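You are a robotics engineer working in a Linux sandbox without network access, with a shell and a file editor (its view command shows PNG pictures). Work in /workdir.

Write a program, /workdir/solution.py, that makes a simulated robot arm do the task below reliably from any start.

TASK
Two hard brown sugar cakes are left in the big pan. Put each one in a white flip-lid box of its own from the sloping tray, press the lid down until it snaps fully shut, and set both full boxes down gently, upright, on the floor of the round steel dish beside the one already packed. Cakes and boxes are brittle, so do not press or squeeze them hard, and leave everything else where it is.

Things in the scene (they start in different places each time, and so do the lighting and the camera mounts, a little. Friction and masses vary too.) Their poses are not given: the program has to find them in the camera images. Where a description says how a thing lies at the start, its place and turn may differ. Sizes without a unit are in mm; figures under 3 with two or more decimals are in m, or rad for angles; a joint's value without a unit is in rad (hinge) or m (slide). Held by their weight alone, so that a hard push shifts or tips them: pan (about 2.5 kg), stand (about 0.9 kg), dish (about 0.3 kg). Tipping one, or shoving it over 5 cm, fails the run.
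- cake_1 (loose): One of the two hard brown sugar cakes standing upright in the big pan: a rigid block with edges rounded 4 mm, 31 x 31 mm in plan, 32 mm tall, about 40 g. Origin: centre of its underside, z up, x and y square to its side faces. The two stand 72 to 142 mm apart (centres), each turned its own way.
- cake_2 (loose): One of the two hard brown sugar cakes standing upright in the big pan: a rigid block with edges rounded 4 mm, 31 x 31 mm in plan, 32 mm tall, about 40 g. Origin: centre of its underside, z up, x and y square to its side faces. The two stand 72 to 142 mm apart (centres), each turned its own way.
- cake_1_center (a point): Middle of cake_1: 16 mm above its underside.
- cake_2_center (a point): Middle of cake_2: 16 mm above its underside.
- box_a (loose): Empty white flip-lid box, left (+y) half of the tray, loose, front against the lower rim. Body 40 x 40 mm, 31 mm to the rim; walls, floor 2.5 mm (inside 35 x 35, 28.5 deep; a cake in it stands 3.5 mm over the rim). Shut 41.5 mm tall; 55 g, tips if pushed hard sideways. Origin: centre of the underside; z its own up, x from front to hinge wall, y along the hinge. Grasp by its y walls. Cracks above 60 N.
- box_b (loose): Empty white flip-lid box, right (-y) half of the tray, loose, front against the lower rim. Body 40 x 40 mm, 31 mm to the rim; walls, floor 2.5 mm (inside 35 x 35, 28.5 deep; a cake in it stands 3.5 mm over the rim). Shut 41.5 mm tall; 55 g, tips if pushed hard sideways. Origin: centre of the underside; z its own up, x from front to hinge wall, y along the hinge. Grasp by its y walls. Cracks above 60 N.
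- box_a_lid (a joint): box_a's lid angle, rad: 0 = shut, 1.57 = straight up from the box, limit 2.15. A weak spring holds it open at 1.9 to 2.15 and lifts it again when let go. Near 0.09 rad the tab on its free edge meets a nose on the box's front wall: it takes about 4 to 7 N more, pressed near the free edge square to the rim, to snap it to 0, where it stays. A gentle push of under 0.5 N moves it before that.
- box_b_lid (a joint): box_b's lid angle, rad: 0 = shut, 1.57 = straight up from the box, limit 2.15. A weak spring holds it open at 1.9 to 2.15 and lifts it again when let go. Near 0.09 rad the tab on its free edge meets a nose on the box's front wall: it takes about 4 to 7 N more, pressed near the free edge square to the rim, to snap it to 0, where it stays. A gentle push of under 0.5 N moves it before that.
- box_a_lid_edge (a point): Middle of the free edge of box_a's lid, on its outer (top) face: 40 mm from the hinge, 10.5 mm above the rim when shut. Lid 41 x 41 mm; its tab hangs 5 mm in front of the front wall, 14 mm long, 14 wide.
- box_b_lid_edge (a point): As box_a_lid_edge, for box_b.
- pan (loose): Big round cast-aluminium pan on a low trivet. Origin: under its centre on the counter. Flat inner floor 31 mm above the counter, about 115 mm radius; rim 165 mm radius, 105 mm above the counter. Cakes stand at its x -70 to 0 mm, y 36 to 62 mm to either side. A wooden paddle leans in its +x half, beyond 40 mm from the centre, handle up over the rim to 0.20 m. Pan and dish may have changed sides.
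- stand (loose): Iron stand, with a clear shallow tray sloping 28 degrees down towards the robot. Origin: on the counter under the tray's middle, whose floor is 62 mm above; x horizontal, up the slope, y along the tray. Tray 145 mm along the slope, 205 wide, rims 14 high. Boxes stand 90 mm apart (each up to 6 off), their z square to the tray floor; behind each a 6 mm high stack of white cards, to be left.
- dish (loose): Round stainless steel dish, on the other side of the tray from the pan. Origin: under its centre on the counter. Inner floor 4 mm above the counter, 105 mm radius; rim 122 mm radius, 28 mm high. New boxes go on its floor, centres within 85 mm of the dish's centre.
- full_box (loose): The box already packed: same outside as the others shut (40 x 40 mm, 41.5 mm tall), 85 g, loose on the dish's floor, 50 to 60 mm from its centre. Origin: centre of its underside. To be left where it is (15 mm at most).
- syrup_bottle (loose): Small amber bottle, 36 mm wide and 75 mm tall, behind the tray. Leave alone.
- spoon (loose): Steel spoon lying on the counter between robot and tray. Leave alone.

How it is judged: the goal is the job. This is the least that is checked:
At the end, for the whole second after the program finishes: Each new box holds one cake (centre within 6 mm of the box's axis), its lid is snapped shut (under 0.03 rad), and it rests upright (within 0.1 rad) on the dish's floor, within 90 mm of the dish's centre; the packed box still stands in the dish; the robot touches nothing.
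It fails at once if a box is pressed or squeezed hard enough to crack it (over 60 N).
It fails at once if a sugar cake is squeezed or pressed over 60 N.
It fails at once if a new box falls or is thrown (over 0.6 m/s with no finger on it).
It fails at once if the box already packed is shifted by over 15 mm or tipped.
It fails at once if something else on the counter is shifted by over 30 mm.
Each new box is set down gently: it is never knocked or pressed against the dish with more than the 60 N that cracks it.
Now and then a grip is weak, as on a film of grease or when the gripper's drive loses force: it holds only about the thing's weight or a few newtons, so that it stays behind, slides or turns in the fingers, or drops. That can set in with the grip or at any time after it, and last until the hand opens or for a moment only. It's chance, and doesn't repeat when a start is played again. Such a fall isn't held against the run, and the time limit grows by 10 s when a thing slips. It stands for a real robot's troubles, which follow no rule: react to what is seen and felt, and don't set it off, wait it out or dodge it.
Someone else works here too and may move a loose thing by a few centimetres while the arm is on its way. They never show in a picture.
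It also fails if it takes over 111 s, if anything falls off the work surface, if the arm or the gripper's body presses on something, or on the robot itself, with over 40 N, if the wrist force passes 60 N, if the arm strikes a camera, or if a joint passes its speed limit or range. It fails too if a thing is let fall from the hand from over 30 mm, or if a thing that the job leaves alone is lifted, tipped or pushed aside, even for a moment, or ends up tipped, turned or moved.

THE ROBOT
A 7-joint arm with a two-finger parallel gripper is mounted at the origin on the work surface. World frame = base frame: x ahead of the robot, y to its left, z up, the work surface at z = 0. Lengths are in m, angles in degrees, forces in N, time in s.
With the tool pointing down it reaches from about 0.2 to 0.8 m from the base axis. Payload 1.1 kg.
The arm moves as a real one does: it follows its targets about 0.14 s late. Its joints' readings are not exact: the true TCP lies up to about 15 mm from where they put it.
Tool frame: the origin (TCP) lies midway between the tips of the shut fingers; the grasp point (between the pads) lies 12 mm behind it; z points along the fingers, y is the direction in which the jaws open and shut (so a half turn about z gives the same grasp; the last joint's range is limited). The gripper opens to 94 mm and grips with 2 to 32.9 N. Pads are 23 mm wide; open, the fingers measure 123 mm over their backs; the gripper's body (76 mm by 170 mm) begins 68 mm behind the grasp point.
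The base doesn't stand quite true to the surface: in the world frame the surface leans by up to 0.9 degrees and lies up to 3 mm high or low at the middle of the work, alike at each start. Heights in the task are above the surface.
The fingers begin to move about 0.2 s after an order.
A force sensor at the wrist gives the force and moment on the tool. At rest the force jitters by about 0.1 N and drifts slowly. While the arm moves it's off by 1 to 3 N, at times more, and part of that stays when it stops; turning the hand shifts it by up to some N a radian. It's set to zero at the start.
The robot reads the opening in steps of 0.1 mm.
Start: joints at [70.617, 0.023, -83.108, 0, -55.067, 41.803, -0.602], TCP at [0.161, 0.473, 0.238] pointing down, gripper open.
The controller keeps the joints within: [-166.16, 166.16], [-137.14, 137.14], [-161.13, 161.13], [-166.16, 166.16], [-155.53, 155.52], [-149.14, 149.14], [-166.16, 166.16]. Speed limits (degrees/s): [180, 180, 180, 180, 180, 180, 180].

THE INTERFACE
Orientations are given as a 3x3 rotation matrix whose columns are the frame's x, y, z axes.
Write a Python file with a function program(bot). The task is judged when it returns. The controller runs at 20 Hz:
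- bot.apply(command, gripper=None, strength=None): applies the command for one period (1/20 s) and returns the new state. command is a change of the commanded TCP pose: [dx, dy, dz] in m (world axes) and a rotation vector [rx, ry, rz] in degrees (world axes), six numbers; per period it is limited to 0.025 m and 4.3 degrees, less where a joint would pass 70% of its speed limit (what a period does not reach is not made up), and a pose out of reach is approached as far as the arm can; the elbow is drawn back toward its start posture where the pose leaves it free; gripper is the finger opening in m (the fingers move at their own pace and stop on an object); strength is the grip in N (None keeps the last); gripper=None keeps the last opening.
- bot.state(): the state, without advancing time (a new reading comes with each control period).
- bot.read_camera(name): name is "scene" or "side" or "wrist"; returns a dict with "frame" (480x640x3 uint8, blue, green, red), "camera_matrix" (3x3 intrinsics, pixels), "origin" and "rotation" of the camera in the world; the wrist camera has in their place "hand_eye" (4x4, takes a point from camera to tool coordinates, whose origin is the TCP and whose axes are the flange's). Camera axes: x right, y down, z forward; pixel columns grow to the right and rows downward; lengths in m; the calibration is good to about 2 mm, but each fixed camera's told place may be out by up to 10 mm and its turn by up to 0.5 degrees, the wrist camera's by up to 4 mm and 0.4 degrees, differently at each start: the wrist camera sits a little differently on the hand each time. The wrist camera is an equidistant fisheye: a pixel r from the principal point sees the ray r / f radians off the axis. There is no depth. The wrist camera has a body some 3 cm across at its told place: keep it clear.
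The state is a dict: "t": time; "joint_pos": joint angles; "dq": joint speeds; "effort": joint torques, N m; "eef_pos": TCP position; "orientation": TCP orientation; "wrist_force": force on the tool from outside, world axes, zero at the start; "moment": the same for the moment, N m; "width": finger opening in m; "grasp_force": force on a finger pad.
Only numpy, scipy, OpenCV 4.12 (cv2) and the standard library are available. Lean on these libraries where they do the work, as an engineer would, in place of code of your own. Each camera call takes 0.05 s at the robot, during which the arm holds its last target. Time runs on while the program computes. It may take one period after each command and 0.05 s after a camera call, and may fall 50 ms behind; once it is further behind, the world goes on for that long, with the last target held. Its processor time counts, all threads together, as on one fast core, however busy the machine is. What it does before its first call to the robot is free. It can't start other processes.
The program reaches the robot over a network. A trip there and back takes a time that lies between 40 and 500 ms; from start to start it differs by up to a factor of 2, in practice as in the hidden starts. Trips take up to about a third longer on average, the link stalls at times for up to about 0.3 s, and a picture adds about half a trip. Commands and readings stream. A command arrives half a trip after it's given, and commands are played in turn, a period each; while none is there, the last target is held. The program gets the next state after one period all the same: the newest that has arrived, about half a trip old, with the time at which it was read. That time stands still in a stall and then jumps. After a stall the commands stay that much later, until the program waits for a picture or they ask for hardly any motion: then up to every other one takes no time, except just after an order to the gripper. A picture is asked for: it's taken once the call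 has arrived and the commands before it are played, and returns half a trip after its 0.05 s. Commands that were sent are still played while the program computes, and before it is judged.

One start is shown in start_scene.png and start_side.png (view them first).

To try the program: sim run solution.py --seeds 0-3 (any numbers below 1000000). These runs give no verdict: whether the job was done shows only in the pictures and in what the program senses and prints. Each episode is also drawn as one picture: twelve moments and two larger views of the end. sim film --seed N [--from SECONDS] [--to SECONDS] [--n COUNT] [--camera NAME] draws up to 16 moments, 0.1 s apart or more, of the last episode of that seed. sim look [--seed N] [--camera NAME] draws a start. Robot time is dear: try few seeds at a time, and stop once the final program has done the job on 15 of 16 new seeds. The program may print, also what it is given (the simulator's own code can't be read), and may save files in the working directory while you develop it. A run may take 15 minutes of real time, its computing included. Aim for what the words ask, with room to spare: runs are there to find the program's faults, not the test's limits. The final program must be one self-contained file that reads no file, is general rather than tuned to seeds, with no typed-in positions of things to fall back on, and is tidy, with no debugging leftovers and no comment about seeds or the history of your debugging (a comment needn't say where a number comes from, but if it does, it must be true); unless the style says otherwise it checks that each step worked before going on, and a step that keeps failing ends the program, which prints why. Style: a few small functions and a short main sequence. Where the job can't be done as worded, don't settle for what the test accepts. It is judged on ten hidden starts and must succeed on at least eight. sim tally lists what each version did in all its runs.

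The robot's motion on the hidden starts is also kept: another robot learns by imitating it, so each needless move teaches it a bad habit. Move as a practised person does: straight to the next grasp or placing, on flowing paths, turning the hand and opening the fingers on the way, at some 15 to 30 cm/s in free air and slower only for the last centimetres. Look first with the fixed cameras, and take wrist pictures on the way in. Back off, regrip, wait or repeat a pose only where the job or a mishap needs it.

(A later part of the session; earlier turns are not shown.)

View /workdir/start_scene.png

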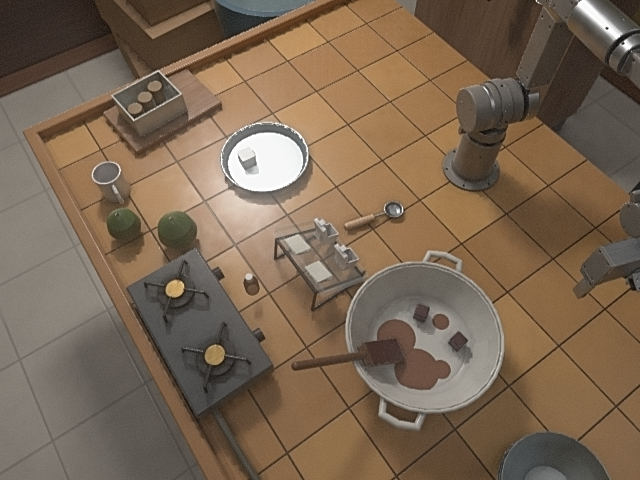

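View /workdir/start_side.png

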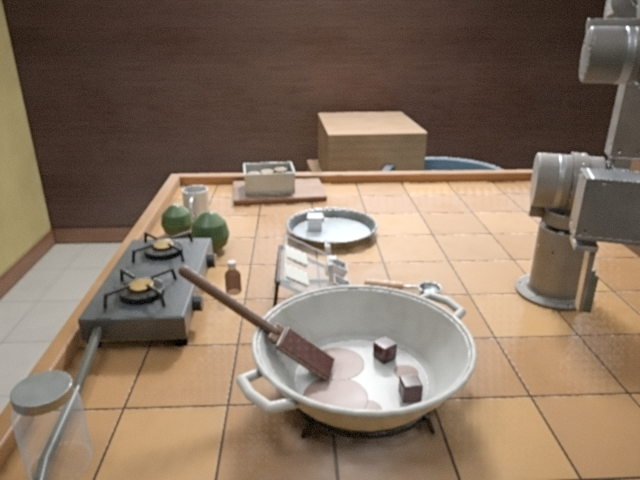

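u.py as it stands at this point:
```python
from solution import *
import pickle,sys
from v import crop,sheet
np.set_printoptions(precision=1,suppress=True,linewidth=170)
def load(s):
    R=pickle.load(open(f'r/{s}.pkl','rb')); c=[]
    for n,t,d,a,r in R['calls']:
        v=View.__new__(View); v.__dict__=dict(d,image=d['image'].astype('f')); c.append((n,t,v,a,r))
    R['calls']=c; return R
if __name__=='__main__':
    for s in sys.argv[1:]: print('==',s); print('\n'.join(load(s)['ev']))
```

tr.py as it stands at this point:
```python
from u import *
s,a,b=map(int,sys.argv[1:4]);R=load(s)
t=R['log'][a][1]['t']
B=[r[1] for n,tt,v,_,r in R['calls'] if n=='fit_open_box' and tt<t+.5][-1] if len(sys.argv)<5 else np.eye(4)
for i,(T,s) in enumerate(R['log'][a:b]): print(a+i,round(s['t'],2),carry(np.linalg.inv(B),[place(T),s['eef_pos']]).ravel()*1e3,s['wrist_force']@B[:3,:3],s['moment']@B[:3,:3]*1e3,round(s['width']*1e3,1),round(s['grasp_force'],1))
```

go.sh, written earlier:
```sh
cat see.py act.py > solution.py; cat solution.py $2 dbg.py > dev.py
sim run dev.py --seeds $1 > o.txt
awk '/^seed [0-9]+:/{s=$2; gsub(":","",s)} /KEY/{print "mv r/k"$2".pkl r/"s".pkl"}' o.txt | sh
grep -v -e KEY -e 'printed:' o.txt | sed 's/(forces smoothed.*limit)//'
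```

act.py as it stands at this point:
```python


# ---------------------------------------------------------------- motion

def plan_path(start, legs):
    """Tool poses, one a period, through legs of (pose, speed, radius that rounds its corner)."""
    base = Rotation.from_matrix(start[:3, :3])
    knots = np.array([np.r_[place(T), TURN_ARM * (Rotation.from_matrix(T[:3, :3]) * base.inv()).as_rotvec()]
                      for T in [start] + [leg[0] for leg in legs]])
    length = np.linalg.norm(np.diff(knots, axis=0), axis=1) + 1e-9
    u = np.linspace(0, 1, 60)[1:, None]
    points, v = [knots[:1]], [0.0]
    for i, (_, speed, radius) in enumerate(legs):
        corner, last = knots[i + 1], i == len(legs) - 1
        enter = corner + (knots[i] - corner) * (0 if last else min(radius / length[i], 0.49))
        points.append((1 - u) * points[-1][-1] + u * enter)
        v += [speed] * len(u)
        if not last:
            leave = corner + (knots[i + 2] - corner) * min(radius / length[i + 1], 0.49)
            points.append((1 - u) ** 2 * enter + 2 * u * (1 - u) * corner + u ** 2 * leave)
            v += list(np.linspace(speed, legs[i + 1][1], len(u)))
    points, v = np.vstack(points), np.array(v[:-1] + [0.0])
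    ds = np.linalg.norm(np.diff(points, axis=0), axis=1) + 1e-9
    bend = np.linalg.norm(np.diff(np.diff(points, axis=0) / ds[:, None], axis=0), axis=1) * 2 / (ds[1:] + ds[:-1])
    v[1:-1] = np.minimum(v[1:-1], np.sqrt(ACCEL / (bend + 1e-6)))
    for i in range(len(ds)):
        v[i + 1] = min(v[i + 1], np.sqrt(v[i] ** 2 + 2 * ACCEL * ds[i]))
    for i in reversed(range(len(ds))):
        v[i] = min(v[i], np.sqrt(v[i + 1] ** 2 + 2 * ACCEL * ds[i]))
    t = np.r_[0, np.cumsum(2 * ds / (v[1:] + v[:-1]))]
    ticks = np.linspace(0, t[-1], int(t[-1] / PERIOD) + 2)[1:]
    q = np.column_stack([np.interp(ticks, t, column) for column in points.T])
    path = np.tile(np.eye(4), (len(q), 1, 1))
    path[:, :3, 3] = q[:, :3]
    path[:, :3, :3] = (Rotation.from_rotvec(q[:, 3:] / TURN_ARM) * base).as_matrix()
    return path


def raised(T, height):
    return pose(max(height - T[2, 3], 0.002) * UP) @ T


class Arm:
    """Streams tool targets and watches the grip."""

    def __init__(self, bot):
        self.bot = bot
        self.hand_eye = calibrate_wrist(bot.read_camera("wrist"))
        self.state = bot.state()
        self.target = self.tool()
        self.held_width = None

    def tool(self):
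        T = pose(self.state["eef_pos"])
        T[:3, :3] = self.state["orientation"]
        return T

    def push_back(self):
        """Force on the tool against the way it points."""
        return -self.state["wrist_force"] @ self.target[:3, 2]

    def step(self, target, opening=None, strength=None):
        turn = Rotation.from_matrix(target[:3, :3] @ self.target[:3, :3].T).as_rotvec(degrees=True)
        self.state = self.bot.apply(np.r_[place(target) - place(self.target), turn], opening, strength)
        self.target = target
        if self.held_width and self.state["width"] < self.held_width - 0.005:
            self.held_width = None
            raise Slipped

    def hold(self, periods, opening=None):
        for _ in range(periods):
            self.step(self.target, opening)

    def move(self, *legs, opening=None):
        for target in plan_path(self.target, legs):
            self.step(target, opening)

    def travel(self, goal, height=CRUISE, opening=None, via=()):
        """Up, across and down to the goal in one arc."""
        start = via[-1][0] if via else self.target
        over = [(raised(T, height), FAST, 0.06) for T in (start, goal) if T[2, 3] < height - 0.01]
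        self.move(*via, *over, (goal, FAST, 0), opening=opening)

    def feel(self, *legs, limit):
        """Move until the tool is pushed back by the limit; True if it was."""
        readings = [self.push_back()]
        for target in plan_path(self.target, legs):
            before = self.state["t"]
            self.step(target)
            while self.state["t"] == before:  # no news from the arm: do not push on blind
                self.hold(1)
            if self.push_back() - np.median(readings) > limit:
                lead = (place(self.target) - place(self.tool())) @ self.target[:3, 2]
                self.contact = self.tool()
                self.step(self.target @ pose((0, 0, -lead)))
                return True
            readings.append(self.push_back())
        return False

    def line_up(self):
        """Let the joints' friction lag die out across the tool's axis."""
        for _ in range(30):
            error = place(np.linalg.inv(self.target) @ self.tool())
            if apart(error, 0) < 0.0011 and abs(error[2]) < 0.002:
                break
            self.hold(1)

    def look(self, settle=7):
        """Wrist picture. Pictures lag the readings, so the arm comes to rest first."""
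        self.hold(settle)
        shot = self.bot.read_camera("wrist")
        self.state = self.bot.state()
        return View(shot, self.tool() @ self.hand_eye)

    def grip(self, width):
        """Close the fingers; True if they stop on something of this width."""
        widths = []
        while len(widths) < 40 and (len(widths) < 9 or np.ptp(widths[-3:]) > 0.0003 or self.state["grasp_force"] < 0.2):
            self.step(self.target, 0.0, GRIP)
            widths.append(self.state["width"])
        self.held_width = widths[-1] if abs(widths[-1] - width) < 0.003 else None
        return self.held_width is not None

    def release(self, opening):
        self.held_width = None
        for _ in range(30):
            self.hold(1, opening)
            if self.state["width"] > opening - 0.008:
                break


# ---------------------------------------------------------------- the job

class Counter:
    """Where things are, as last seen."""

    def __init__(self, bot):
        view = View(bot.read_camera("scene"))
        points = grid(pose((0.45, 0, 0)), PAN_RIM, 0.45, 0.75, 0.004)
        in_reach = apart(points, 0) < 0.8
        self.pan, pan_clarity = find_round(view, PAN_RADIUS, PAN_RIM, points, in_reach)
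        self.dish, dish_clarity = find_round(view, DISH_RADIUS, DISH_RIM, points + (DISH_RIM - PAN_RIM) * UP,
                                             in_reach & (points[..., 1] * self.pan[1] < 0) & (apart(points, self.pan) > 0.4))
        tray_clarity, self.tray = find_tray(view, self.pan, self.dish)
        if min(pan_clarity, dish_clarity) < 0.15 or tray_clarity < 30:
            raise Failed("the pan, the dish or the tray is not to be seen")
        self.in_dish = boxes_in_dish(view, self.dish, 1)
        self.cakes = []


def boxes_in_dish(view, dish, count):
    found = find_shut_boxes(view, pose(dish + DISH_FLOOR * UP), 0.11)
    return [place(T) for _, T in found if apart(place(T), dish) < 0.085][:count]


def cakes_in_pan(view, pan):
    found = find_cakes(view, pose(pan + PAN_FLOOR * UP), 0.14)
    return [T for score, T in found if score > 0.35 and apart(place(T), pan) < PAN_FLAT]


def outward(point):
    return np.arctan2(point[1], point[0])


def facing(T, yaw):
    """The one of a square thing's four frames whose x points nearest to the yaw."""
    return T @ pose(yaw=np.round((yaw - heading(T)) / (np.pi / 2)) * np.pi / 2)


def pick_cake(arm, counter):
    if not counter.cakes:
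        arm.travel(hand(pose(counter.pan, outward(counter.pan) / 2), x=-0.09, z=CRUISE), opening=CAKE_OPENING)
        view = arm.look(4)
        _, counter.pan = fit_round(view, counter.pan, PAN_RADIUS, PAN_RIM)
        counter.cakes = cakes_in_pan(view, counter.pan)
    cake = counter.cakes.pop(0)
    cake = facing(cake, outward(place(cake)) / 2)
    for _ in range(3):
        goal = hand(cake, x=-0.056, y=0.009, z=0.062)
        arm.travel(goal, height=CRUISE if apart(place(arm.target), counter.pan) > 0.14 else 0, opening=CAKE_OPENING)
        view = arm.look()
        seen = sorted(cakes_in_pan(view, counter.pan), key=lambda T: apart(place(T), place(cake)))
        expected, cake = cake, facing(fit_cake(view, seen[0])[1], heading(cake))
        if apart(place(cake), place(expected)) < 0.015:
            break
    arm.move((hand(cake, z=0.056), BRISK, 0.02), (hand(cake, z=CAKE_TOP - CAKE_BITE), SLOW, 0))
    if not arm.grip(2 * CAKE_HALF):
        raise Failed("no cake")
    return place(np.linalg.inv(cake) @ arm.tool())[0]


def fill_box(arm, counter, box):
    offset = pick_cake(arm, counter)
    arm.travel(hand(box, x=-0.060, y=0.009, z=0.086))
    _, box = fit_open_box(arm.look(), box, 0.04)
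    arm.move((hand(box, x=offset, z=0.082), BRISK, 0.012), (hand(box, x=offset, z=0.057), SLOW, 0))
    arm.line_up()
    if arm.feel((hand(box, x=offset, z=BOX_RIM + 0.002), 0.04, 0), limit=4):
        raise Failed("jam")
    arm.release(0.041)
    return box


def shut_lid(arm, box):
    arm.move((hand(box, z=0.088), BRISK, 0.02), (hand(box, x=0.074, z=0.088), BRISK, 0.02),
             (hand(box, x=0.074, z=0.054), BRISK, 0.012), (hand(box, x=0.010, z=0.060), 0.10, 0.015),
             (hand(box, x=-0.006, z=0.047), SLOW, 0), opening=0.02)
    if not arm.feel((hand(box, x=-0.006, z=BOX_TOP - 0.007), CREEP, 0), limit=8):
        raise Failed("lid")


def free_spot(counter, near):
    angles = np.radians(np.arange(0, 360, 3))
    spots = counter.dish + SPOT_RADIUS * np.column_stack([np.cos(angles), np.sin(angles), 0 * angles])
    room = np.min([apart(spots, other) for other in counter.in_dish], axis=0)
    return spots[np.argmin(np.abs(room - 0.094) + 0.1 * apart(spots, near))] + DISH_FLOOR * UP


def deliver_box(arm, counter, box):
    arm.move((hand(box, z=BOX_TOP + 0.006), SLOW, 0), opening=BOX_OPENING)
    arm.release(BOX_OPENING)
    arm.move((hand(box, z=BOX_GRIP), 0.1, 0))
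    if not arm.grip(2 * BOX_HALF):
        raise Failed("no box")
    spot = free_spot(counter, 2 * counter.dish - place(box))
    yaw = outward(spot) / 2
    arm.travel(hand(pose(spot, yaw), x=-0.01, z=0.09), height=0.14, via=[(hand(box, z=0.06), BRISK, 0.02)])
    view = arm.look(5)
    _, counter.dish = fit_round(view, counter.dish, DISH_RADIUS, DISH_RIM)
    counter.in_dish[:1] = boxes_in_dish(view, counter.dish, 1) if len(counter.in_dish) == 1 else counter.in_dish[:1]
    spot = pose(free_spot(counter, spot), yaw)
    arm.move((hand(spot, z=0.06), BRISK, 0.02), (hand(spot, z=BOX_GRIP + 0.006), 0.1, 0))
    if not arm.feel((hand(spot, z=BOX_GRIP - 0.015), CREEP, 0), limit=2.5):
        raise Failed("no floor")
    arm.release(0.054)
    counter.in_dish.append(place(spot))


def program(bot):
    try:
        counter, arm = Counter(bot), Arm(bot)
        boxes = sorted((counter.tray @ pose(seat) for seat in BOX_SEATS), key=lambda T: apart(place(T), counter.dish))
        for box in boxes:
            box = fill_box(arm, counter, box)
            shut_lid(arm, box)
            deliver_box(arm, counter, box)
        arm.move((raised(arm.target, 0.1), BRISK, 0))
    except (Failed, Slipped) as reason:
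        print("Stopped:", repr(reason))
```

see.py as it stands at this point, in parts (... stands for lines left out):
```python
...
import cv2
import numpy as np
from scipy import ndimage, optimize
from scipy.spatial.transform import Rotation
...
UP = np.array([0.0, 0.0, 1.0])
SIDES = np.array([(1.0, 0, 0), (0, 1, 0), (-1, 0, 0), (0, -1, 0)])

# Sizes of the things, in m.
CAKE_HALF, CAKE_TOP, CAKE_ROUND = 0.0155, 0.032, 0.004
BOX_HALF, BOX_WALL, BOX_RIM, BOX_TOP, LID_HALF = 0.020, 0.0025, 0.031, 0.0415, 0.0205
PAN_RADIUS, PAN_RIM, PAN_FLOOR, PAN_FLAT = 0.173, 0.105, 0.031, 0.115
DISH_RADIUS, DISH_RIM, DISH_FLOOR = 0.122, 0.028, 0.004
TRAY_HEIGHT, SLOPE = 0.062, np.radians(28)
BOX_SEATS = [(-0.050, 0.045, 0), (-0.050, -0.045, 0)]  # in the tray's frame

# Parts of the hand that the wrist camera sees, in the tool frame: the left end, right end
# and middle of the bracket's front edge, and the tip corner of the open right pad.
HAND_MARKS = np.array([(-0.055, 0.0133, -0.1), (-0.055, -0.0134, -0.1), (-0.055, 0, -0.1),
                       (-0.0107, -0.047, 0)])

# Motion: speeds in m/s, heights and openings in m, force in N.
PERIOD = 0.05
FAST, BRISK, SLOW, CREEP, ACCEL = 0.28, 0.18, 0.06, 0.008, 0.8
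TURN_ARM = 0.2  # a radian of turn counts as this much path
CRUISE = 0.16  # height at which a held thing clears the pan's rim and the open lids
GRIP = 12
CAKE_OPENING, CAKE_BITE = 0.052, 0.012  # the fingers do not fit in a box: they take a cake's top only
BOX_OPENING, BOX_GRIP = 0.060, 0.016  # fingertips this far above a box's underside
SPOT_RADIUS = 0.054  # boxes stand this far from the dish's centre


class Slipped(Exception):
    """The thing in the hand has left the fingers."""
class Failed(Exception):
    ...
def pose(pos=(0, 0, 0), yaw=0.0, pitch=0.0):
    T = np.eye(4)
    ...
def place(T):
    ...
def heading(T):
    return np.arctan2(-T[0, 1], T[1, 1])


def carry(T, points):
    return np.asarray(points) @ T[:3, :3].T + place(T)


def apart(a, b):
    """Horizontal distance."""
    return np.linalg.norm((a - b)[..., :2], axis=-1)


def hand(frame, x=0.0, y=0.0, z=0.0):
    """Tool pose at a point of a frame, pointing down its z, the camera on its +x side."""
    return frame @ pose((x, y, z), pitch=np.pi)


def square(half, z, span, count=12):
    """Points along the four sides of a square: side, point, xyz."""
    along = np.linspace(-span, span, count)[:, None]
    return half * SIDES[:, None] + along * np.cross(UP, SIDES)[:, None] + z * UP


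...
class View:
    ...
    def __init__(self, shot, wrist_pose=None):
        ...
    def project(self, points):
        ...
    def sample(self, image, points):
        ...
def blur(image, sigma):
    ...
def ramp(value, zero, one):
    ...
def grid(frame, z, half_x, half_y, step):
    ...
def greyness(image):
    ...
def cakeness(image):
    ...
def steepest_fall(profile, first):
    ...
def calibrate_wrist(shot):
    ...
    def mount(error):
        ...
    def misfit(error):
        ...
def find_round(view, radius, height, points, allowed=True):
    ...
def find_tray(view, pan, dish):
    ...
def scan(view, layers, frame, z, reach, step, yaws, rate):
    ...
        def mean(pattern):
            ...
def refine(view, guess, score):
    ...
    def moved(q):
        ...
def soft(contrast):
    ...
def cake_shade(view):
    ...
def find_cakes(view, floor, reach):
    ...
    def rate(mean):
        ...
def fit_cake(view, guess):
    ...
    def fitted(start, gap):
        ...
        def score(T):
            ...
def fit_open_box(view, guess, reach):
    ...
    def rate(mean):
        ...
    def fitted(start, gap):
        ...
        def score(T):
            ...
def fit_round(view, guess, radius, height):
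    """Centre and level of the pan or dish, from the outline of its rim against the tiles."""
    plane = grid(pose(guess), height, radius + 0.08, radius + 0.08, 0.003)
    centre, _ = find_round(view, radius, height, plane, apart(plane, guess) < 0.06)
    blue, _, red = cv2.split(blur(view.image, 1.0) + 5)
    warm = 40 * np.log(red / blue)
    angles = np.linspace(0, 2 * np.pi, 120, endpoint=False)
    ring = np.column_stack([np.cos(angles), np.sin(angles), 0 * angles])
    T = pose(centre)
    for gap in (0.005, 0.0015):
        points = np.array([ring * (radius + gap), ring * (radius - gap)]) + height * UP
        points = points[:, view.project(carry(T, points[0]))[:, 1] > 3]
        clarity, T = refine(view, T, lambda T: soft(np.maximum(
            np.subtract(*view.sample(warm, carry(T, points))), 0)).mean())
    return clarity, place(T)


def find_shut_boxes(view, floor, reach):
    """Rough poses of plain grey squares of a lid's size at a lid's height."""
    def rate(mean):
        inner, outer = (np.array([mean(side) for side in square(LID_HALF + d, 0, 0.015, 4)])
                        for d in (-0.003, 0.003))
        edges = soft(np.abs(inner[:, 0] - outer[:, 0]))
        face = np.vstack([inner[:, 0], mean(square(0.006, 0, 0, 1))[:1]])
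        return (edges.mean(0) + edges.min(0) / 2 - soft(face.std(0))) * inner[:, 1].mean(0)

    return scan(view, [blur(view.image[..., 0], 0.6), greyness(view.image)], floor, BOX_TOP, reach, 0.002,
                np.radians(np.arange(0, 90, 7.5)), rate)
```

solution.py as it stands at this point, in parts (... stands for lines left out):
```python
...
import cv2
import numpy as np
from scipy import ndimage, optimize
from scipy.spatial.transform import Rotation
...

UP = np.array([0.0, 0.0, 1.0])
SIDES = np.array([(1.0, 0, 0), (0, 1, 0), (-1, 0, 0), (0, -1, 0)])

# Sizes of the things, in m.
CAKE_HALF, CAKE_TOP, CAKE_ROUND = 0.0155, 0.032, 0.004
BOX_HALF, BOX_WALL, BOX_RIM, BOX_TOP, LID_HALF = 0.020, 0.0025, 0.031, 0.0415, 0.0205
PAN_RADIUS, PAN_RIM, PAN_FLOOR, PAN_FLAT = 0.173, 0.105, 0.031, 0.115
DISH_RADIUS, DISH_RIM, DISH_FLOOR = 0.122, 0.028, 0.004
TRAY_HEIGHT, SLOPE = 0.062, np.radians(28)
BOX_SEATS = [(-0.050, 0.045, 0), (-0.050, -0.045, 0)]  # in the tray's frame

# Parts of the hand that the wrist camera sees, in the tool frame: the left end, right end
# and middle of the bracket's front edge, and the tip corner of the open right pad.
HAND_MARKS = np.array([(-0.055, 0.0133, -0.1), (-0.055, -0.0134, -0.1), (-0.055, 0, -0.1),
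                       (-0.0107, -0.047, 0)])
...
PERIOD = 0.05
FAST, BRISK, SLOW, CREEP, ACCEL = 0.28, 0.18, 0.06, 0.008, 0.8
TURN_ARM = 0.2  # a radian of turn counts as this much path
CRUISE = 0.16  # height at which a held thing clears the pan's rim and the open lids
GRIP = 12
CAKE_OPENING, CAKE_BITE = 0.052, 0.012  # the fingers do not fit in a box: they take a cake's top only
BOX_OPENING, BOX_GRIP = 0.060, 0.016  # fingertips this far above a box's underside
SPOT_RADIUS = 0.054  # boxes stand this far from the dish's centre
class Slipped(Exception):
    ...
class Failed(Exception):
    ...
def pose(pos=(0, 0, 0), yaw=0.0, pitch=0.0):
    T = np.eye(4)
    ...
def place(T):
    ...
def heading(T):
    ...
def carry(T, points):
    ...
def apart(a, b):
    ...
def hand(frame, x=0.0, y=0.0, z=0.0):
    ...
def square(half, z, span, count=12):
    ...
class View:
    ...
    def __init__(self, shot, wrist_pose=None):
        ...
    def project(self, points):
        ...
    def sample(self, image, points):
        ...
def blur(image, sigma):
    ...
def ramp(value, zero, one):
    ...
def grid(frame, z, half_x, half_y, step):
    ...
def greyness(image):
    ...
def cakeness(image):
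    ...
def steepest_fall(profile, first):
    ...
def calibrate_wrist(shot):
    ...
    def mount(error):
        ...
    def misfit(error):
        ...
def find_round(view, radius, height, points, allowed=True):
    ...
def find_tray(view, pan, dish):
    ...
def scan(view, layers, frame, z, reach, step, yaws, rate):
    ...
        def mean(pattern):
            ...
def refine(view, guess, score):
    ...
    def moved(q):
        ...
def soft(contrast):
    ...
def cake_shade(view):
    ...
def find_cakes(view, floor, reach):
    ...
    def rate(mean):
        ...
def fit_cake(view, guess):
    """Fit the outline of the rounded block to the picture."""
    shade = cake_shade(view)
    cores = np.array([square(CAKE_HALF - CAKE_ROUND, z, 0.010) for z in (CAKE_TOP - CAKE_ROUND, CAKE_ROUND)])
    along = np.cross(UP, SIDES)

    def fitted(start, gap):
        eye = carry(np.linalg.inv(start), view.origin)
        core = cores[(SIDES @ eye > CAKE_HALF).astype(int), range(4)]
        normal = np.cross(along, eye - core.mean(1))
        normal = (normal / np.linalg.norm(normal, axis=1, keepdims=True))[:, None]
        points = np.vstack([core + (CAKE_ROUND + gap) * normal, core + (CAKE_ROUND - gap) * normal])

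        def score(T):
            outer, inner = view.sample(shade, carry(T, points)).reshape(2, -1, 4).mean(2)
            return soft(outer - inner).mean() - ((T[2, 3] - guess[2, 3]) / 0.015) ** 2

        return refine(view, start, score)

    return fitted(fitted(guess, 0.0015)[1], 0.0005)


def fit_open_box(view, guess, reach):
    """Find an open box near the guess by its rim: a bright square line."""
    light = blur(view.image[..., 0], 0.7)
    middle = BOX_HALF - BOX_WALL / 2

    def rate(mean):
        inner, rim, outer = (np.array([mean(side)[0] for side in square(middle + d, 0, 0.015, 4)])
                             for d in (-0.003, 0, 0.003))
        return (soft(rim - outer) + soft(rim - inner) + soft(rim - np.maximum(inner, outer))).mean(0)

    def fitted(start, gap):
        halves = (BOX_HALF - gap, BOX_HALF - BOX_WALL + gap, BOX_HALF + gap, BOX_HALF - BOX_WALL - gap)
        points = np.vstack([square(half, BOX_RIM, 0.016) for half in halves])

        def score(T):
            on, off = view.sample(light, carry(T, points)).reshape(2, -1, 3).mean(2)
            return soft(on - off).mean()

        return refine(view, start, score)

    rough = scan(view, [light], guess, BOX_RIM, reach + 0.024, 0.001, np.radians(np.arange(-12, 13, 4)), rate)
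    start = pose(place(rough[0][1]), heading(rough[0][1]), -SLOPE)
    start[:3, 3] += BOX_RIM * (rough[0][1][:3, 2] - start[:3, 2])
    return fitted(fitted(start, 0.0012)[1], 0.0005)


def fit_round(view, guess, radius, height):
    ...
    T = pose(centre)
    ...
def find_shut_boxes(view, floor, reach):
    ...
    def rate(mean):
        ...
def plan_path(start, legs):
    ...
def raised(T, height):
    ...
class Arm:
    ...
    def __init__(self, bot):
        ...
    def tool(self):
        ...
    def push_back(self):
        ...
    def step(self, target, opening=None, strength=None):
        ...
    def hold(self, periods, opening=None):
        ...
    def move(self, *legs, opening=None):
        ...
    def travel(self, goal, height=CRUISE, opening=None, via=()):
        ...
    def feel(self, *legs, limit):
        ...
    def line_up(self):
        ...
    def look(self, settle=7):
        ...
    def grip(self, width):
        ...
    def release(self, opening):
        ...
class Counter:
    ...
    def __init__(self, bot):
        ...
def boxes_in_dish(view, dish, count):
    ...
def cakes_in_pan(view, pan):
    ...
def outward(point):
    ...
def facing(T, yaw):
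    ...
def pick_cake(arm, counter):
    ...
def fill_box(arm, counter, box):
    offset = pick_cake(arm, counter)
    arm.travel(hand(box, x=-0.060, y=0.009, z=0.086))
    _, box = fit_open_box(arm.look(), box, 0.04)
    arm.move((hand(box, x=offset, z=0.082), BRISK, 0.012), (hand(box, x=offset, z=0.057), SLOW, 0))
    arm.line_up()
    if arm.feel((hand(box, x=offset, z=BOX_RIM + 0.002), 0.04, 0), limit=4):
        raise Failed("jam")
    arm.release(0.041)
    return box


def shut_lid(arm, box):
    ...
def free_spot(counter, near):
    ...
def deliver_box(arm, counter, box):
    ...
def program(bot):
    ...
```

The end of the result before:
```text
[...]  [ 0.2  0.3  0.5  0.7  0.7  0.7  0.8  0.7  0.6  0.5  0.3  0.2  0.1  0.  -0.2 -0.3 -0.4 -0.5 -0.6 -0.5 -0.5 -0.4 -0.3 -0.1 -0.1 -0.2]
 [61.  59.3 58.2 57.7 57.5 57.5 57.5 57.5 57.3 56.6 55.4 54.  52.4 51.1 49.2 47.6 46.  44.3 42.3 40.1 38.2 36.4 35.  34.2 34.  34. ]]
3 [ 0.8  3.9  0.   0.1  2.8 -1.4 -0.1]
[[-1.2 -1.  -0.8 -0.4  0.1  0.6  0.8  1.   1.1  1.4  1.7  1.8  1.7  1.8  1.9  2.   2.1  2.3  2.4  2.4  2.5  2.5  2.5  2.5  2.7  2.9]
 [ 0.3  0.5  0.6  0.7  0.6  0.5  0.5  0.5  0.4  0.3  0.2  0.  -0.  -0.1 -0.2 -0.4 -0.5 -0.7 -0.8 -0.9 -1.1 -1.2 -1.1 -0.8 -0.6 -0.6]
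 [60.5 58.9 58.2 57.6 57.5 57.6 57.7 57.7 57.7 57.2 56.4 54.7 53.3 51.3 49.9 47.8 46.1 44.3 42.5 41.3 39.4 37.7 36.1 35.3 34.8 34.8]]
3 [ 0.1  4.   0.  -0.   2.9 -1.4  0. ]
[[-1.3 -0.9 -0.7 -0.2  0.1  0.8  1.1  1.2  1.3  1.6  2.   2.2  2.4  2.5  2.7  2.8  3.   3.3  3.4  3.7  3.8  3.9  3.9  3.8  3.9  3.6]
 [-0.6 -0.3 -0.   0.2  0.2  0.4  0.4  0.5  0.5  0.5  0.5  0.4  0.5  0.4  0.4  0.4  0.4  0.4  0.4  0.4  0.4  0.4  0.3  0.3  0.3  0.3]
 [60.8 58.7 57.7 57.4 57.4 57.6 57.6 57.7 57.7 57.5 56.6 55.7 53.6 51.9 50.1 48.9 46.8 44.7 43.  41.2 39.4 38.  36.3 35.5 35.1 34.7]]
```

```bash
cd /workdir; python3 - <<'E'
s=open('see.py').read()
s=s.replace("= 0.173, 0.105, 0.031, 0.115","= 0.174, 0.105, 0.031, 0.115  # radii over the rolled rims").replace("= 0.122, 0.028","= 0.126, 0.028")
s=s.replace("    shade = cake_shade(view)\n    cores","    layers = np.dstack([cake_shade(view), -4 * cakeness(view.image)])\n    cores")
s=s.replace('''            outer, inner = view.sample(shade, carry(T, points)).reshape(2, -1, 4).mean(2)
            return soft(outer - inner).mean() - ((T[2, 3] - guess[2, 3]) / 0.015) ** 2
''','''            outer, inner = view.sample(layers, carry(T, points)).reshape(2, -1, 4, 2).mean(2)
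            return soft(outer - inner).sum(1).mean() - ((T[2, 3] - guess[2, 3]) / 0.006) ** 2
''')
s=s.replace("    return fitted(fitted(guess, 0.0015)[1], 0.0005)","    return max((fitted(start, 0.0005) for start in (guess, fitted(guess, 0.0015)[1])), key=lambda f: f[0])")
s=s.replace('''        points = np.vstack([square(half, BOX_RIM, 0.016) for half in halves])
''','''        points = np.vstack([square(half + sign * gap * bright, z, 0.015)
                            for sign in (1, -1) for half, z, bright in edges])
''').replace('''        halves = (BOX_HALF - gap, BOX_HALF - BOX_WALL + gap, BOX_HALF + gap, BOX_HALF - BOX_WALL - gap)
''','').replace('''    middle = BOX_HALF - BOX_WALL / 2
''','''    middle, inside = BOX_HALF - BOX_WALL / 2, BOX_HALF - BOX_WALL
    edges = [(BOX_HALF, BOX_RIM, -1), (inside, BOX_RIM, 1), (inside, BOX_WALL, 1)]  # 1: brighter outside
''')
open('see.py','w').write(s)
E
cat see.py act.py > solution.py; cat > re.py.txt <<'E'
E
rm re.py.txt; cat > redo.py <<'E'
from u import *
import solution as S
for s in sys.argv[1:]:
  for n,t,v,a,r in load(s)['calls']:
    if n in('fit_cake','fit_open_box'):
        q=getattr(S,n)(v,*a); print(s,round(t),n,f'{r[0]:.2f} {q[0]:.2f}',place(np.linalg.inv(r[1])@q[1])*1e3,round(np.degrees(heading(q[1])-heading(r[1])),1))
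E
python3 redo.py 0 1 2 3; python3 tr.py 1 340 358|cut -c1-90;  python3 tr.py 2 303 320|cut -c1-90
```

```text
0 4 fit_cake 2.58 2.71 [ 0.3 -0.1  2. ] 0.3
0 11 fit_open_box 2.89 2.65 [-0.   0.1  0.6] 0.2
0 29 fit_cake 2.39 2.35 [ 0.3 -0.3  3.8] -1.2
0 31 fit_cake 2.46 2.67 [0.3 0.2 2.7] 0.2
0 38 fit_open_box 2.98 2.79 [-0.2  0.   1.5] 0.0
1 6 fit_cake 2.39 2.53 [-0.  -0.4  2.8] -0.5
1 13 fit_open_box 2.00 1.95 [ 0.3 -0.1  2. ] 0.3
1 31 fit_cake 2.38 2.34 [-0.2 -0.1  3.2] 0.9
1 38 fit_open_box 1.97 1.94 [ 0.2 -0.4  1.6] -0.7
2 4 fit_cake 2.49 2.68 [ 0.2 -0.2  2.1] 0.6
2 11 fit_open_box 3.05 2.87 [0.2 0.2 1. ] 0.3
2 29 fit_cake 2.18 2.21 [ 0.1 -0.5  3.8] -0.9
2 36 fit_open_box 3.08 2.91 [0.1 0.3 0.8] 0.5
3 4 fit_cake 1.81 2.07 [ 0.1 -3.4 -2.1] -2.0
3 12 fit_open_box 2.93 2.81 [ 0.1 -0.2  1.4] -0.4
3 29 fit_cake 2.18 2.15 [ 0.1 -0.1  3.5] -0.2
3 37 fit_open_box 2.88 2.73 [ 0.  -0.1  2. ] 0.1
340 18.27 [-6.   0.  43.3 -5.6  0.5 47.2] [-1.4  0.3  1.8] [ 75.5 487.9  27.9] 20.1 0.8
341 18.32 [-6.   0.  42.9 -4.9  0.7 47.2] [-1.5  0.4  1.9] [ 73.4 500.3  30.5] 20.1 0.8
342 18.38 [-6.   0.  42.5 -4.3  0.8 47.2] [-1.5 -0.   2.3] [ 77.4 505.5  19.4] 20.1 0.9
343 18.43 [-6.   0.  42.1 -4.   0.9 46.9] [-2.   0.2  3.6] [ 99.2 597.7  29.1] 20.1 1.5
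344 18.48 [-6.   0.  41.7 -4.2  1.  46.4] [-2.2  0.   4.8] [113.9 625.1  37.4] 20.1 2.1
345 18.52 [-6.   0.  41.3 -4.4  1.  45.7] [-2.2 -0.1  3.1] [ 17.3 560.2  31.7] 19.9 1.1
346 18.57 [-6.   0.  40.9 -3.8  1.1 45. ] [-0.8 -0.1  0.4] [  0.8 261.2   6.2] 19.9 0.0
347 18.62 [-6.   0.  40.6 -3.6  1.  44.5] [-0.4  0.2  0.3] [ -3.5 273.1   8.2] 19.9 0.1
348 18.68 [-6.   0.  40.2 -3.7  1.1 43.9] [-0.4  0.5  7.3] [287.8 297.9   1.1] 20.1 3.6
349 18.73 [-6.   0.  39.8 -3.8  1.1 43.6] [-1.2  0.1 17.7] [253.4 385.2 -10.3] 20.1 8.7
350 18.77 [-6.   0.  43.6 -3.4  1.2 43.4] [-0.7  0.  16.2] [115.1 308.5 -59.5] 20.1 7.9
351 18.82 [-5.2  0.  44.1 -3.1  1.3 43.2] [-0.3 -0.5 18.6] [ 16.7 262.4 -84.2] 20.1 9.2
352 18.88 [-3.   0.  45.6 -2.8  1.4 43. ] [-0.1 -0.9 20.4] [-68.2 204.3 -89.4] 20.1 10.0
353 18.92 [-0.8  0.  47.  -2.4  1.5 42.8] [ 0.2 -1.1 21.1] [-117.5  146.6  -82.5] 20.1 10.
354 18.98 [-0.   0.  47.5 -2.4  1.6 42.8] [ 0.4 -0.9 19.8] [-111.7  102.3  -77.2] 20.1 9.8
355 19.02 [-0.   0.  47.5 -2.4  1.6 42.8] [ 0.4 -0.9 20. ] [-111.6  106.6  -89.2] 20.1 9.8
356 19.07 [-0.   0.  47.5 -2.3  1.6 42.8] [ 0.6 -1.  19. ] [-92.2  68.2 -82.1] 20.1 9.5
357 19.12 [-0.   0.  47.5 -2.4  1.5 43.1] [0.2 0.3 5.2] [221.7  80.5 -26.8] 20.1 2.7
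303 16.51 [-6.   0.  42.1 -4.4 -0.2 46.5] [ 0.  -0.3  0.5] [ 31.5 301.3  14.9] 19.9 0.1
304 16.56 [-6.   0.  41.7 -4.5 -0.3 45.9] [-0.1 -0.4  0.3] [ 40.8 297.4  -7.9] 20.1 0.1
305 16.61 [-6.   0.  41.3 -4.7 -0.3 45.3] [-0.4  0.6  2.6] [155.8 305.4   3.9] 20.1 1.3
306 16.66 [-6.   0.  40.9 -4.9 -0.3 44.7] [-0.4  0.6  4.1] [225.3 367.6   2.9] 20.1 2.1
307 16.71 [-6.   0.  40.6 -5.2 -0.4 44.2] [-0.9  0.8  3.9] [282.7 387.5   6.7] 20.1 1.9
308 16.75 [-6.   0.  40.2 -5.3 -0.5 43.8] [-0.9  0.6  1.6] [189.  381.6   4.6] 20.1 0.6
309 16.79 [-6.   0.  39.8 -5.1 -0.8 43.2] [-0.2 -0.4  0.1] [  7.  260.5   8. ] 20.1 0.0
310 16.79 [-6.   0.  39.4 -5.1 -0.8 43.2] [-0.2 -0.4  0.1] [  7.  260.5   8. ] 20.1 0.0
311 16.79 [-6.   0.  39.4 -5.1 -0.8 43.2] [-0.2 -0.4  0.1] [  7.  260.5   8. ] 20.1 0.0
312 16.96 [-6.   0.  39.4 -5.3 -0.8 42.2] [-0.8  1.3 20.5] [656.9 428.6  22.4] 20.1 10.1
313 17.01 [-6.   0.  42.2 -5.3 -0.8 42.1] [-1.   1.4 22.7] [713.6 454.3  19.8] 20.1 11.3
314 17.06 [-5.5  0.  42.7 -5.3 -0.8 42.1] [-1.1  1.4 23.2] [737.1 479.7  21.6] 20.1 11.5
315 17.11 [-3.9  0.  44.  -5.3 -0.8 42.1] [-1.5  1.7 25.3] [798.1 533.2  23.9] 20.1 12.6
316 17.15 [-2.1  0.  45.7 -5.3 -0.8 42.1] [-1.7  2.  29.1] [883.9 582.2  27.6] 20.1 14.4
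317 17.21 [-0.5  0.  47.  -5.3 -0.8 42. ] [-1.8  2.1 32.4] [953.3 595.7  32.1] 20.1 16.1
318 17.26 [ 0.   0.  47.5 -5.3 -0.8 42. ] [-1.7  2.1 32.4] [947.8 587.   30.6] 20.1 16.0
319 17.3 [ 0.   0.  47.5 -5.3 -0.8 42. ] [-1.8  2.1 32.3] [942.8 595.3  23.3] 20.1 16.0
```

```bash
cd /workdir; python3 - <<'E'
s=open('act.py').read()
s=s[:s.index('def raised')]
s+='''def raised(T, height):
    return pose((height - T[2, 3]) * UP) @ T


class Arm:
    """Streams tool targets and watches the grip."""

    def __init__(self, bot):
        self.bot = bot
        self.hand_eye = calibrate_wrist(bot.read_camera("wrist"))
        self.state = bot.state()
        self.target = self.tool()
        self.held_width = None

    def tool(self):
        T = pose(self.state["eef_pos"])
        T[:3, :3] = self.state["orientation"]
        return T

    def at(self, frame):
        """Where the fingertips are in a frame."""
        return local(frame, self.state["eef_pos"])

    def push_back(self):
        """Force on the tool against the way it points."""
        return -self.state["wrist_force"] @ self.target[:3, 2]

    def step(self, target, opening=None):
        turn = Rotation.from_matrix(target[:3, :3] @ self.target[:3, :3].T).as_rotvec(degrees=True)
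        self.state = self.bot.apply(np.r_[place(target) - place(self.target), turn], opening, GRIP)
        self.target = target
        if self.held_width and self.state["width"] < self.held_width - 0.008:
            self.held_width = None
            raise Slipped

    def hold(self, periods, opening=None):
        for _ in range(periods):
            self.step(self.target, opening)

    def move(self, *legs, opening=None):
        for target in plan_path(self.target, legs):
            self.step(target, opening)

    def travel(self, goal, height=CRUISE, opening=None, via=()):
        """Up, across and down to the goal in one arc."""
        start = via[-1][0] if via else self.target
        if apart(place(start), place(goal)) < 0.08:
            height = max(start[2, 3], goal[2, 3])
        over = [(raised(T, height), FAST, 0.06) for T in (start, goal) if T[2, 3] < height - 0.01]
        self.move(*via, *over, (goal, FAST, 0), opening=opening)

    def feel(self, goal, speed, limit):
        """Go straight on until pushed back by the limit, then ease off; True if that happened."""
        readings, left = [self.push_back()], np.linalg.norm(place(goal) - place(self.target))
        way, waited = (place(goal) - place(self.target)) / left, 0
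        advance = speed * PERIOD
        while waited < 5:
            left, before = max(left - advance, 0), self.state["t"]
            self.step(pose(-left * way) @ goal)
            force = self.push_back() - np.median(readings)
            if force > limit:
                self.step(self.target @ pose((0, 0, self.at(self.target)[2] - force / STIFFNESS)))
                return True
            fresh, touching = self.state["t"] > before, force > 1.5
            if not touching:
                readings.append(self.push_back())
            advance = fresh * speed * PERIOD * (0.3 if touching else 1)  # never push on blind
            waited += fresh and left == 0
        return False

    def line_up(self):
        """Let the joints' friction lag die out."""
        for _ in range(30):
            error = self.at(self.target)
            if apart(error, 0) < 0.0011 and abs(error[2]) < 0.002:
                break
            self.hold(1)

    def look(self, settle=7):
        """Wrist picture. Pictures lag the readings, so the arm comes to rest first."""
        self.hold(settle)
        shot = self.bot.read_camera("wrist")
        self.state = self.bot.state()
        return View(shot, self.tool() @ self.hand_eye)

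    def grip(self, width):
        """Close the fingers on a thing of about this width."""
        widths = {}
        for _ in range(40):
            self.hold(1, 0.0)
            widths[self.state["t"]] = self.state["width"]
            if len(widths) > 7 and np.ptp(list(widths.values())[-3:]) < 0.0003 and self.state["grasp_force"] > 1:
                break
        if self.state["width"] < width - 0.004:
            raise Slipped
        self.held_width = width

    def open(self, opening):
        self.held_width = None
        for _ in range(30):
            self.hold(1, opening)
            if self.state["width"] > opening - 0.008:
                break


# ---------------------------------------------------------------- the counter

class Counter:
    """Where things are, as last seen."""

    def __init__(self, view):
        points = grid(pose((0.45, 0, 0)), PAN_RIM, 0.45, 0.75, 0.004)
        allowed = apart(points, 0) < 0.8
        self.pan, pan_clarity = find_round(view, PAN_RADIUS, PAN_RIM, points, allowed)
        allowed &= (points[..., 1] * self.pan[1] < 0) & (apart(points, self.pan) > 0.4)
        points[..., 2] = DISH_RIM
        self.dish, dish_clarity = find_round(view, DISH_RADIUS, DISH_RIM, points, allowed)
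        tray_clarity, self.tray = find_tray(view, self.pan, self.dish)
        if min(pan_clarity, dish_clarity) < 0.15 or tray_clarity < 30:
            raise Failed("the pan, the dish or the tray is not to be seen")
        self.boxes = sorted((self.tray @ pose(seat) for seat in BOX_SEATS),
                            key=lambda T: apart(place(T), self.dish))
        self.packed = self.boxes_in_dish(view, 1)
        self.cakes = []

    def boxes_in_dish(self, view, count):
        """Offsets from the dish's centre."""
        found = find_shut_boxes(view, pose(self.dish + DISH_FLOOR * UP), 0.11)
        return [place(T) - self.dish for _, T in found if 0.025 < apart(place(T), self.dish) < 0.08][:count]

    def cakes_in_pan(self, view):
        found = find_cakes(view, pose(self.pan + PAN_FLOOR * UP), 0.14)
        return [T for score, T in found if score > 0.25 and apart(place(T), self.pan) < PAN_FLAT][:len(self.boxes)]

    def floors(self, near):
        """Each surface a thing can lie on: its frame near a point, and a test for being on it."""
        def on_tray(p):
            return np.all(np.abs(local(self.tray, p)[:2]) < np.subtract(TRAY_HALF, 0.005))

        def on_counter(p):
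            return apart(p, self.pan) > PAN_RADIUS - 0.02 and apart(p, self.dish) > DISH_RADIUS

        return [(pose(self.pan + PAN_FLOOR * UP), lambda p: apart(p, self.pan) < PAN_FLAT),
                (pose(self.dish + DISH_FLOOR * UP), lambda p: apart(p, self.dish) < DISH_RADIUS),
                (self.tray, on_tray), (pose((*near[:2], self.pan[2] / 2)), on_counter)]

    def obstacles(self):
        """Points on the things that the hand has to miss."""
        wall = [self.pan + ring(PAN_FLAT + s * (PAN_RADIUS - PAN_FLAT), PAN_FLOOR + s * (PAN_RIM - PAN_FLOOR))
                for s in np.linspace(0, 1, 8)]
        rim = carry(self.tray, square(1, 1, 1, 30) * (*TRAY_HALF, 0.014))
        boxes = [carry(T, square(BOX_HALF, z, BOX_HALF) + (x, 0, 0))
                 for T in self.boxes for x, z in ((0, BOX_RIM), (0.035, 0.07))]
        cakes = [carry(T, square(CAKE_HALF, CAKE_TOP, CAKE_HALF)) for T in self.cakes]
        packed = [self.dish + offset + ring(0.03, BOX_TOP) for offset in self.packed]
        parts = [*wall, rim, self.dish + ring(DISH_RADIUS, DISH_RIM), *boxes, *cakes, *packed]
        return np.vstack([part.reshape(-1, 3) for part in parts])

    def room(self, tool, opening):
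        """Least distance from the fingers and the gripper's body to the things about."""
        points = local(tool, self.obstacles())
        beyond = [np.c_[np.abs(points[:, :2]), points[:, 2]] - corner
                  for corner in ((0.012, opening / 2 + 0.014, 0), (0.038, 0.085, -0.08))]
        return (np.linalg.norm(np.maximum(beyond, 0), axis=2) + np.minimum(np.max(beyond, axis=2), 0)).min()

    def free_spot(self, near):
        """A place in the dish a third of a turn from the boxes in it."""
        spots = ring(SPOT_RADIUS, DISH_FLOOR)
        gap = np.min([apart(spots, offset) for offset in self.packed] or [0], axis=0)
        cost = np.abs(gap - SPOT_RADIUS * np.sqrt(3)) + 0.1 * apart(self.dish + spots, near)
        return self.dish + spots[cost.argmin()]


def easy_yaw(point):
    """A turn of the hand between straight ahead and away from the base."""
    return np.arctan2(point[1], point[0]) / 2


# ---------------------------------------------------------------- cakes

def look_into_pan(arm, counter):
    arm.travel(hand(pose(counter.pan, easy_yaw(counter.pan)), x=-0.09, z=CRUISE), opening=CAKE_OPENING)
    view = arm.look(4)
    counter.pan = fit_round(view, counter.pan, PAN_RADIUS, PAN_RIM)
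    counter.cakes = counter.cakes_in_pan(view)
    if not counter.cakes:
        raise Failed("no cake is to be seen in the pan")


def find_dropped_cake(arm, counter):
    """Look down on where the cake left the hand, and over the whole counter if it is not there."""
    near = place(arm.tool()) * (1, 1, 0)
    arm.travel(hand(pose(near, easy_yaw(near)), x=-0.06, z=0.19), opening=CAKE_OPENING)
    for take in (arm.look, lambda: View(arm.bot.read_camera("scene"))):
        view = take()
        for floor, is_on in counter.floors(near):
            for score, T in find_cakes(view, floor, 0.24):
                if score > 0.35 and is_on(place(T)) and all(apart(place(T), place(c)) > 0.025 for c in counter.cakes):
                    return T
    raise Failed("a cake was dropped and is not to be seen")


def turn_to_grasp(counter, cake, yaw):
    """The one of the cake's four frames that leaves the hand room, with the least turning."""
    def cost(T):
        return abs(wrap(heading(T) - yaw)) - 400 * min(counter.room(hand(T, z=CAKE_GRIP), CAKE_OPENING), 0.008)

    frames = [cake @ pose(yaw=k * np.pi / 2) for k in range(4)]
    return min((T for T in frames if abs(wrap(heading(T) - easy_yaw(place(T)))) < 2.1), key=cost)


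def sight_cake(arm, counter, cake):
    """Bring the wrist camera over the cake and measure it."""
    cake = turn_to_grasp(counter, cake, easy_yaw(place(cake)))
    for _ in range(TRIES):
        arm.travel(hand(cake, x=-0.056, y=0.009, z=0.088), opening=CAKE_OPENING)
        view = arm.look()
        seen = [T for score, T in find_cakes(view, cake, 0.1) if score > 0.2]
        if not seen:
            return None
        expected, cake = cake, fit_cake(view, min(seen, key=lambda T: apart(place(T), place(cake))))[1]
        counter.cakes = [T for T in counter.cakes if apart(place(T), place(cake)) > 0.025]
        cake = turn_to_grasp(counter, cake, heading(expected))
        if apart(place(cake), place(expected)) < 0.018 and abs(wrap(heading(cake) - heading(expected))) < 0.6:
            break
    return cake


def pick_cake(arm, counter):
    """Grip a cake by its top; returns where it stood."""
    for _ in range(TRIES):
        if not counter.cakes:
            look_into_pan(arm, counter)
        cake = sight_cake(arm, counter, counter.cakes.pop(0))
        if cake is None:
            counter.cakes = []
            continue
        if counter.room(hand(cake, z=CAKE_GRIP), CAKE_OPENING) < -0.006:
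            raise Failed("a cake lies where the hand does not fit")
        arm.move((hand(cake, z=0.08), BRISK, 0.025), (hand(cake, z=0.04), 0.12, 0.005),
                 (hand(cake, z=CAKE_GRIP), SLOW, 0))
        arm.grip(2 * CAKE_HALF)
        return cake
    raise Failed("the cakes seen in the pan are not there on a closer look")


def put_cake_back(arm, counter, cake):
    """Stand a cake that sits askew in the fingers where it was, to be gripped afresh."""
    arm.travel(hand(cake, z=CAKE_GRIP + 0.02), via=[(arm.target @ pose((0, 0, -0.03)), BRISK, 0.015)])
    arm.feel(hand(cake, z=0.006), 0.02, limit=2.5)
    arm.open(CAKE_OPENING)
    counter.cakes.insert(0, cake)


# ---------------------------------------------------------------- boxes

def sight_open_box(arm, counter):
    """Bring the wrist camera over the next box and measure it."""
    for _ in range(TRIES):
        expected = counter.boxes[0]
        arm.travel(hand(expected, x=-0.060, y=0.009, z=0.088))
        clarity, box = fit_open_box(arm.look(), expected, 0.04)
        if clarity < 1.2:
            continue
        shift = local(expected, place(box))
        along_rim = shift[1] - np.clip(shift[1], -0.012, 0.012)  # the box's own move, not the tray's
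        correction = box @ pose((0, -along_rim, 0)) @ np.linalg.inv(expected)
        counter.tray = correction @ counter.tray
        counter.boxes = [box] + [correction @ other for other in counter.boxes[1:]]
        if np.abs(shift[:2] - (0.006, 0)).max() < 0.018:
            return box
    raise Failed("the empty box is not to be made out")


def insert_cake(arm, box, offset):
    """Lower the cake into the box, the fingertips to just over the rim; False if it catches."""
    # The elbow sticks on the way down and lets the hand drift uphill, the more so near the base.
    x = offset - np.interp(apart(place(box), 0), (0.42, 0.53), (0.0024, 0.0008))
    arm.move((hand(box, x, z=0.084), BRISK, 0.015), (hand(box, x, z=BOX_RIM + CAKE_GRIP + 0.006), SLOW, 0))
    arm.line_up()
    caught = arm.feel(hand(box, x, z=BOX_RIM + 0.001), 0.04, limit=4)
    return not caught or arm.at(box)[2] < BOX_RIM + 0.008


def cake_in_box(arm, box):
    """On the way out of the box, see where the cake lies in it, if at all."""
    arm.move((hand(box, z=0.055), BRISK, 0.015), (hand(box, x=-0.04, z=0.088), BRISK, 0))
    found = [local(box, place(T)) for score, T in find_cakes(arm.look(3), box @ pose(0.008 * UP), 0.06) if score > 0.2]
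    return next((p for p in found if apart(p, 0) < 0.025), None)


def fill_box(arm, counter):
    for _ in range(TRIES + 1):
        try:
            cake = pick_cake(arm, counter)
            offset = arm.at(cake)[0]
            if not insert_cake(arm, sight_open_box(arm, counter), offset):
                put_cake_back(arm, counter, cake)
                continue
            arm.open(0.041)
        except Slipped:
            print("A cake slipped from the fingers.")
        box = counter.boxes[0]
        lies = cake_in_box(arm, box) if apart(arm.at(box), 0) < 0.03 else None
        if lies is None:
            counter.cakes.insert(0, find_dropped_cake(arm, counter))
        else:
            return
    raise Failed("no cake would go into the box")


def shut_lid(arm, box):
    """Reach behind the lid, sweep it over, and press near its free edge until it snaps."""
    for _ in range(TRIES):
        # The first push slants upward, as the lid's edge moves: a level one would wedge against it.
        arm.move((hand(box, x=0.080, z=0.090), FAST, 0.022), (hand(box, x=0.078, z=0.036), BRISK, 0.012),
                 (hand(box, x=0.052, z=0.062), 0.10, 0.010), (hand(box, x=0.010, z=0.060), 0.12, 0.015),
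                 (hand(box, x=-0.006, z=BOX_TOP + 0.003), SLOW, 0), opening=0.02)
        pressed = arm.feel(hand(box, x=-0.006, z=BOX_TOP - 0.009), 0.01, limit=7.5)
        if pressed and arm.at(box)[2] < BOX_TOP + 0.003:
            return
        arm.move((hand(box, z=0.09), BRISK, 0))
    raise Failed("the lid does not snap shut")


def grip_box(arm, box):
    arm.move((hand(box, z=BOX_TOP + 0.007), SLOW, 0), opening=BOX_OPENING)
    arm.open(BOX_OPENING)
    arm.move((hand(box, z=BOX_GRIP), 0.1, 0))
    arm.grip(2 * BOX_HALF)


def set_box_down(arm, counter, box):
    spot = counter.free_spot(2 * counter.dish - place(box))
    yaw = easy_yaw(spot)
    arm.travel(hand(pose(spot, yaw), x=-0.01, z=0.09), height=0.14, via=[(hand(box, z=0.06), BRISK, 0.02)])
    view = arm.look(5)
    counter.dish = fit_round(view, counter.dish, DISH_RADIUS, DISH_RIM)
    if len(counter.boxes) == len(BOX_SEATS):
        counter.packed = counter.boxes_in_dish(view, 1)
    spot = pose(counter.free_spot(spot), yaw)
    arm.move((hand(spot, z=0.065), BRISK, 0.02), (hand(spot, z=BOX_GRIP + 0.005), 0.1, 0))
    if not arm.feel(hand(spot, z=0.003), CREEP, limit=2):
        raise Failed("the box does not meet the dish's floor")
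    arm.open(0.054)
    counter.packed.append(place(spot) - counter.dish)


def program(bot):
    try:
        counter, arm = Counter(View(bot.read_camera("scene"))), Arm(bot)
        while counter.boxes:
            fill_box(arm, counter)
            box = counter.boxes[0]
            shut_lid(arm, box)
            grip_box(arm, box)
            set_box_down(arm, counter, box)
            counter.boxes.pop(0)
        arm.move((raised(arm.target, 0.1), BRISK, 0))
    except Slipped:
        near = place(arm.tool()) * (1, 1, 0)
        arm.travel(hand(pose(near, easy_yaw(near)), x=-0.06, z=0.17), opening=CAKE_OPENING)
        arm.look(); bot.read_camera("scene"); bot.read_camera("side")
        print("BOX SLIP")
    except Failed as reason:
        print("Stopped:", reason)
'''
open('act.py','w').write(s)
s=open('see.py').read()
s=s.replace('''def apart(''','''def local(T, points):
    return (points - place(T)) @ T[:3, :3]


def wrap(angle):
    return (angle + np.pi) % (2 * np.pi) - np.pi


def apart(''',1).replace('''def square(''','''def ring(radius, z):
    angles = np.linspace(0, 2 * np.pi, 120, endpoint=False)
    return np.column_stack([radius * np.cos(angles), radius * np.sin(angles), np.full_like(angles, z)])


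def square(''',1)
s=s.replace("CAKE_OPENING, CAKE_BITE = 0.052, 0.012","CAKE_OPENING, CAKE_GRIP = 0.047, 0.020").replace("GRIP = 12\n","GRIP = 12\nSTIFFNESS = 4000  # of the arm, N/m\nTRIES = 3\n")
s=s.replace("TRAY_HEIGHT, SLOPE = 0.062,","TRAY_HALF, TRAY_HEIGHT, SLOPE = (0.0725, 0.1025), 0.062,")
a=s.index("    angles = np.linspace(0, 2 * np.pi, 120, endpoint=False)\n    ring =");b=s.index("def find_shut_boxes")
s=s[:a]+'''    T = pose(centre)
    for gap in (0.005, 0.0015):
        points = np.array([ring(radius + gap, height), ring(radius - gap, height)])
        points = points[:, view.project(carry(T, points[0]))[:, 1] > 3]
        clarity, T = refine(view, T, lambda T: soft(np.maximum(
            np.subtract(*view.sample(warm, carry(T, points))), 0)).mean())
    if clarity < 0.5:
        raise Failed("the rim of the pan or dish is not to be made out")
    return place(T)


'''+s[b:]
open('see.py','w').write(s)
E
sh go.sh 2,4-10
```

```text
seed 2: ran (45.65 s, 0.14 s of it while the program computed)
  peaks : {'wrist_N': 31.94, 'joint_speed': 0.47}
seed 4: ran (48.07 s, 0.08 s of it while the program computed)
  peaks : {'wrist_N': 27.06, 'joint_speed': 0.34}
seed 5: ran (49.53 s, 0.12 s of it while the program computed)
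  peaks : {'wrist_N': 21.52, 'joint_speed': 0.31}
seed 6: ran (50.84 s, 0.19 s of it while the program computed)
  peaks : {'wrist_N': 29.84, 'joint_speed': 0.33}
seed 7: ran (55.3 s, 0.05 s of it while the program computed)
  peaks : {'wrist_N': 28.1, 'joint_speed': 0.46}
    SLIP 31.4 [ 521.6 -348.1   73.3] -20.7
    A cake slipped from the fingers.
seed 8: ran (48.43 s, 0.13 s of it while the program computed)
  peaks : {'wrist_N': 49.94, 'joint_speed': 0.4}
seed 9: ran (46.88 s, 0.11 s of it while the program computed)
  peaks : {'wrist_N': 23.36, 'joint_speed': 0.33}
seed 10: ran (48.28 s, 0.12 s of it while the program computed)
  peaks : {'wrist_N': 27.69, 'joint_speed': 0.41}
seed 2 drawn, picture: /workdir/pics/film_36_2.png
seed 4 drawn, picture: /workdir/pics/film_36_4.png
seed 5 drawn, picture: /workdir/pics/film_36_5.png
seed 6 drawn, picture: /workdir/pics/film_36_6.png
seed 7 drawn, picture: /workdir/pics/film_36_7.png
seed 8 drawn, picture: /workdir/pics/film_36_8.png
seed 9 drawn, picture: /workdir/pics/film_36_9.png
seed 10 drawn, picture: /workdir/pics/film_36_10.png
8 run
```

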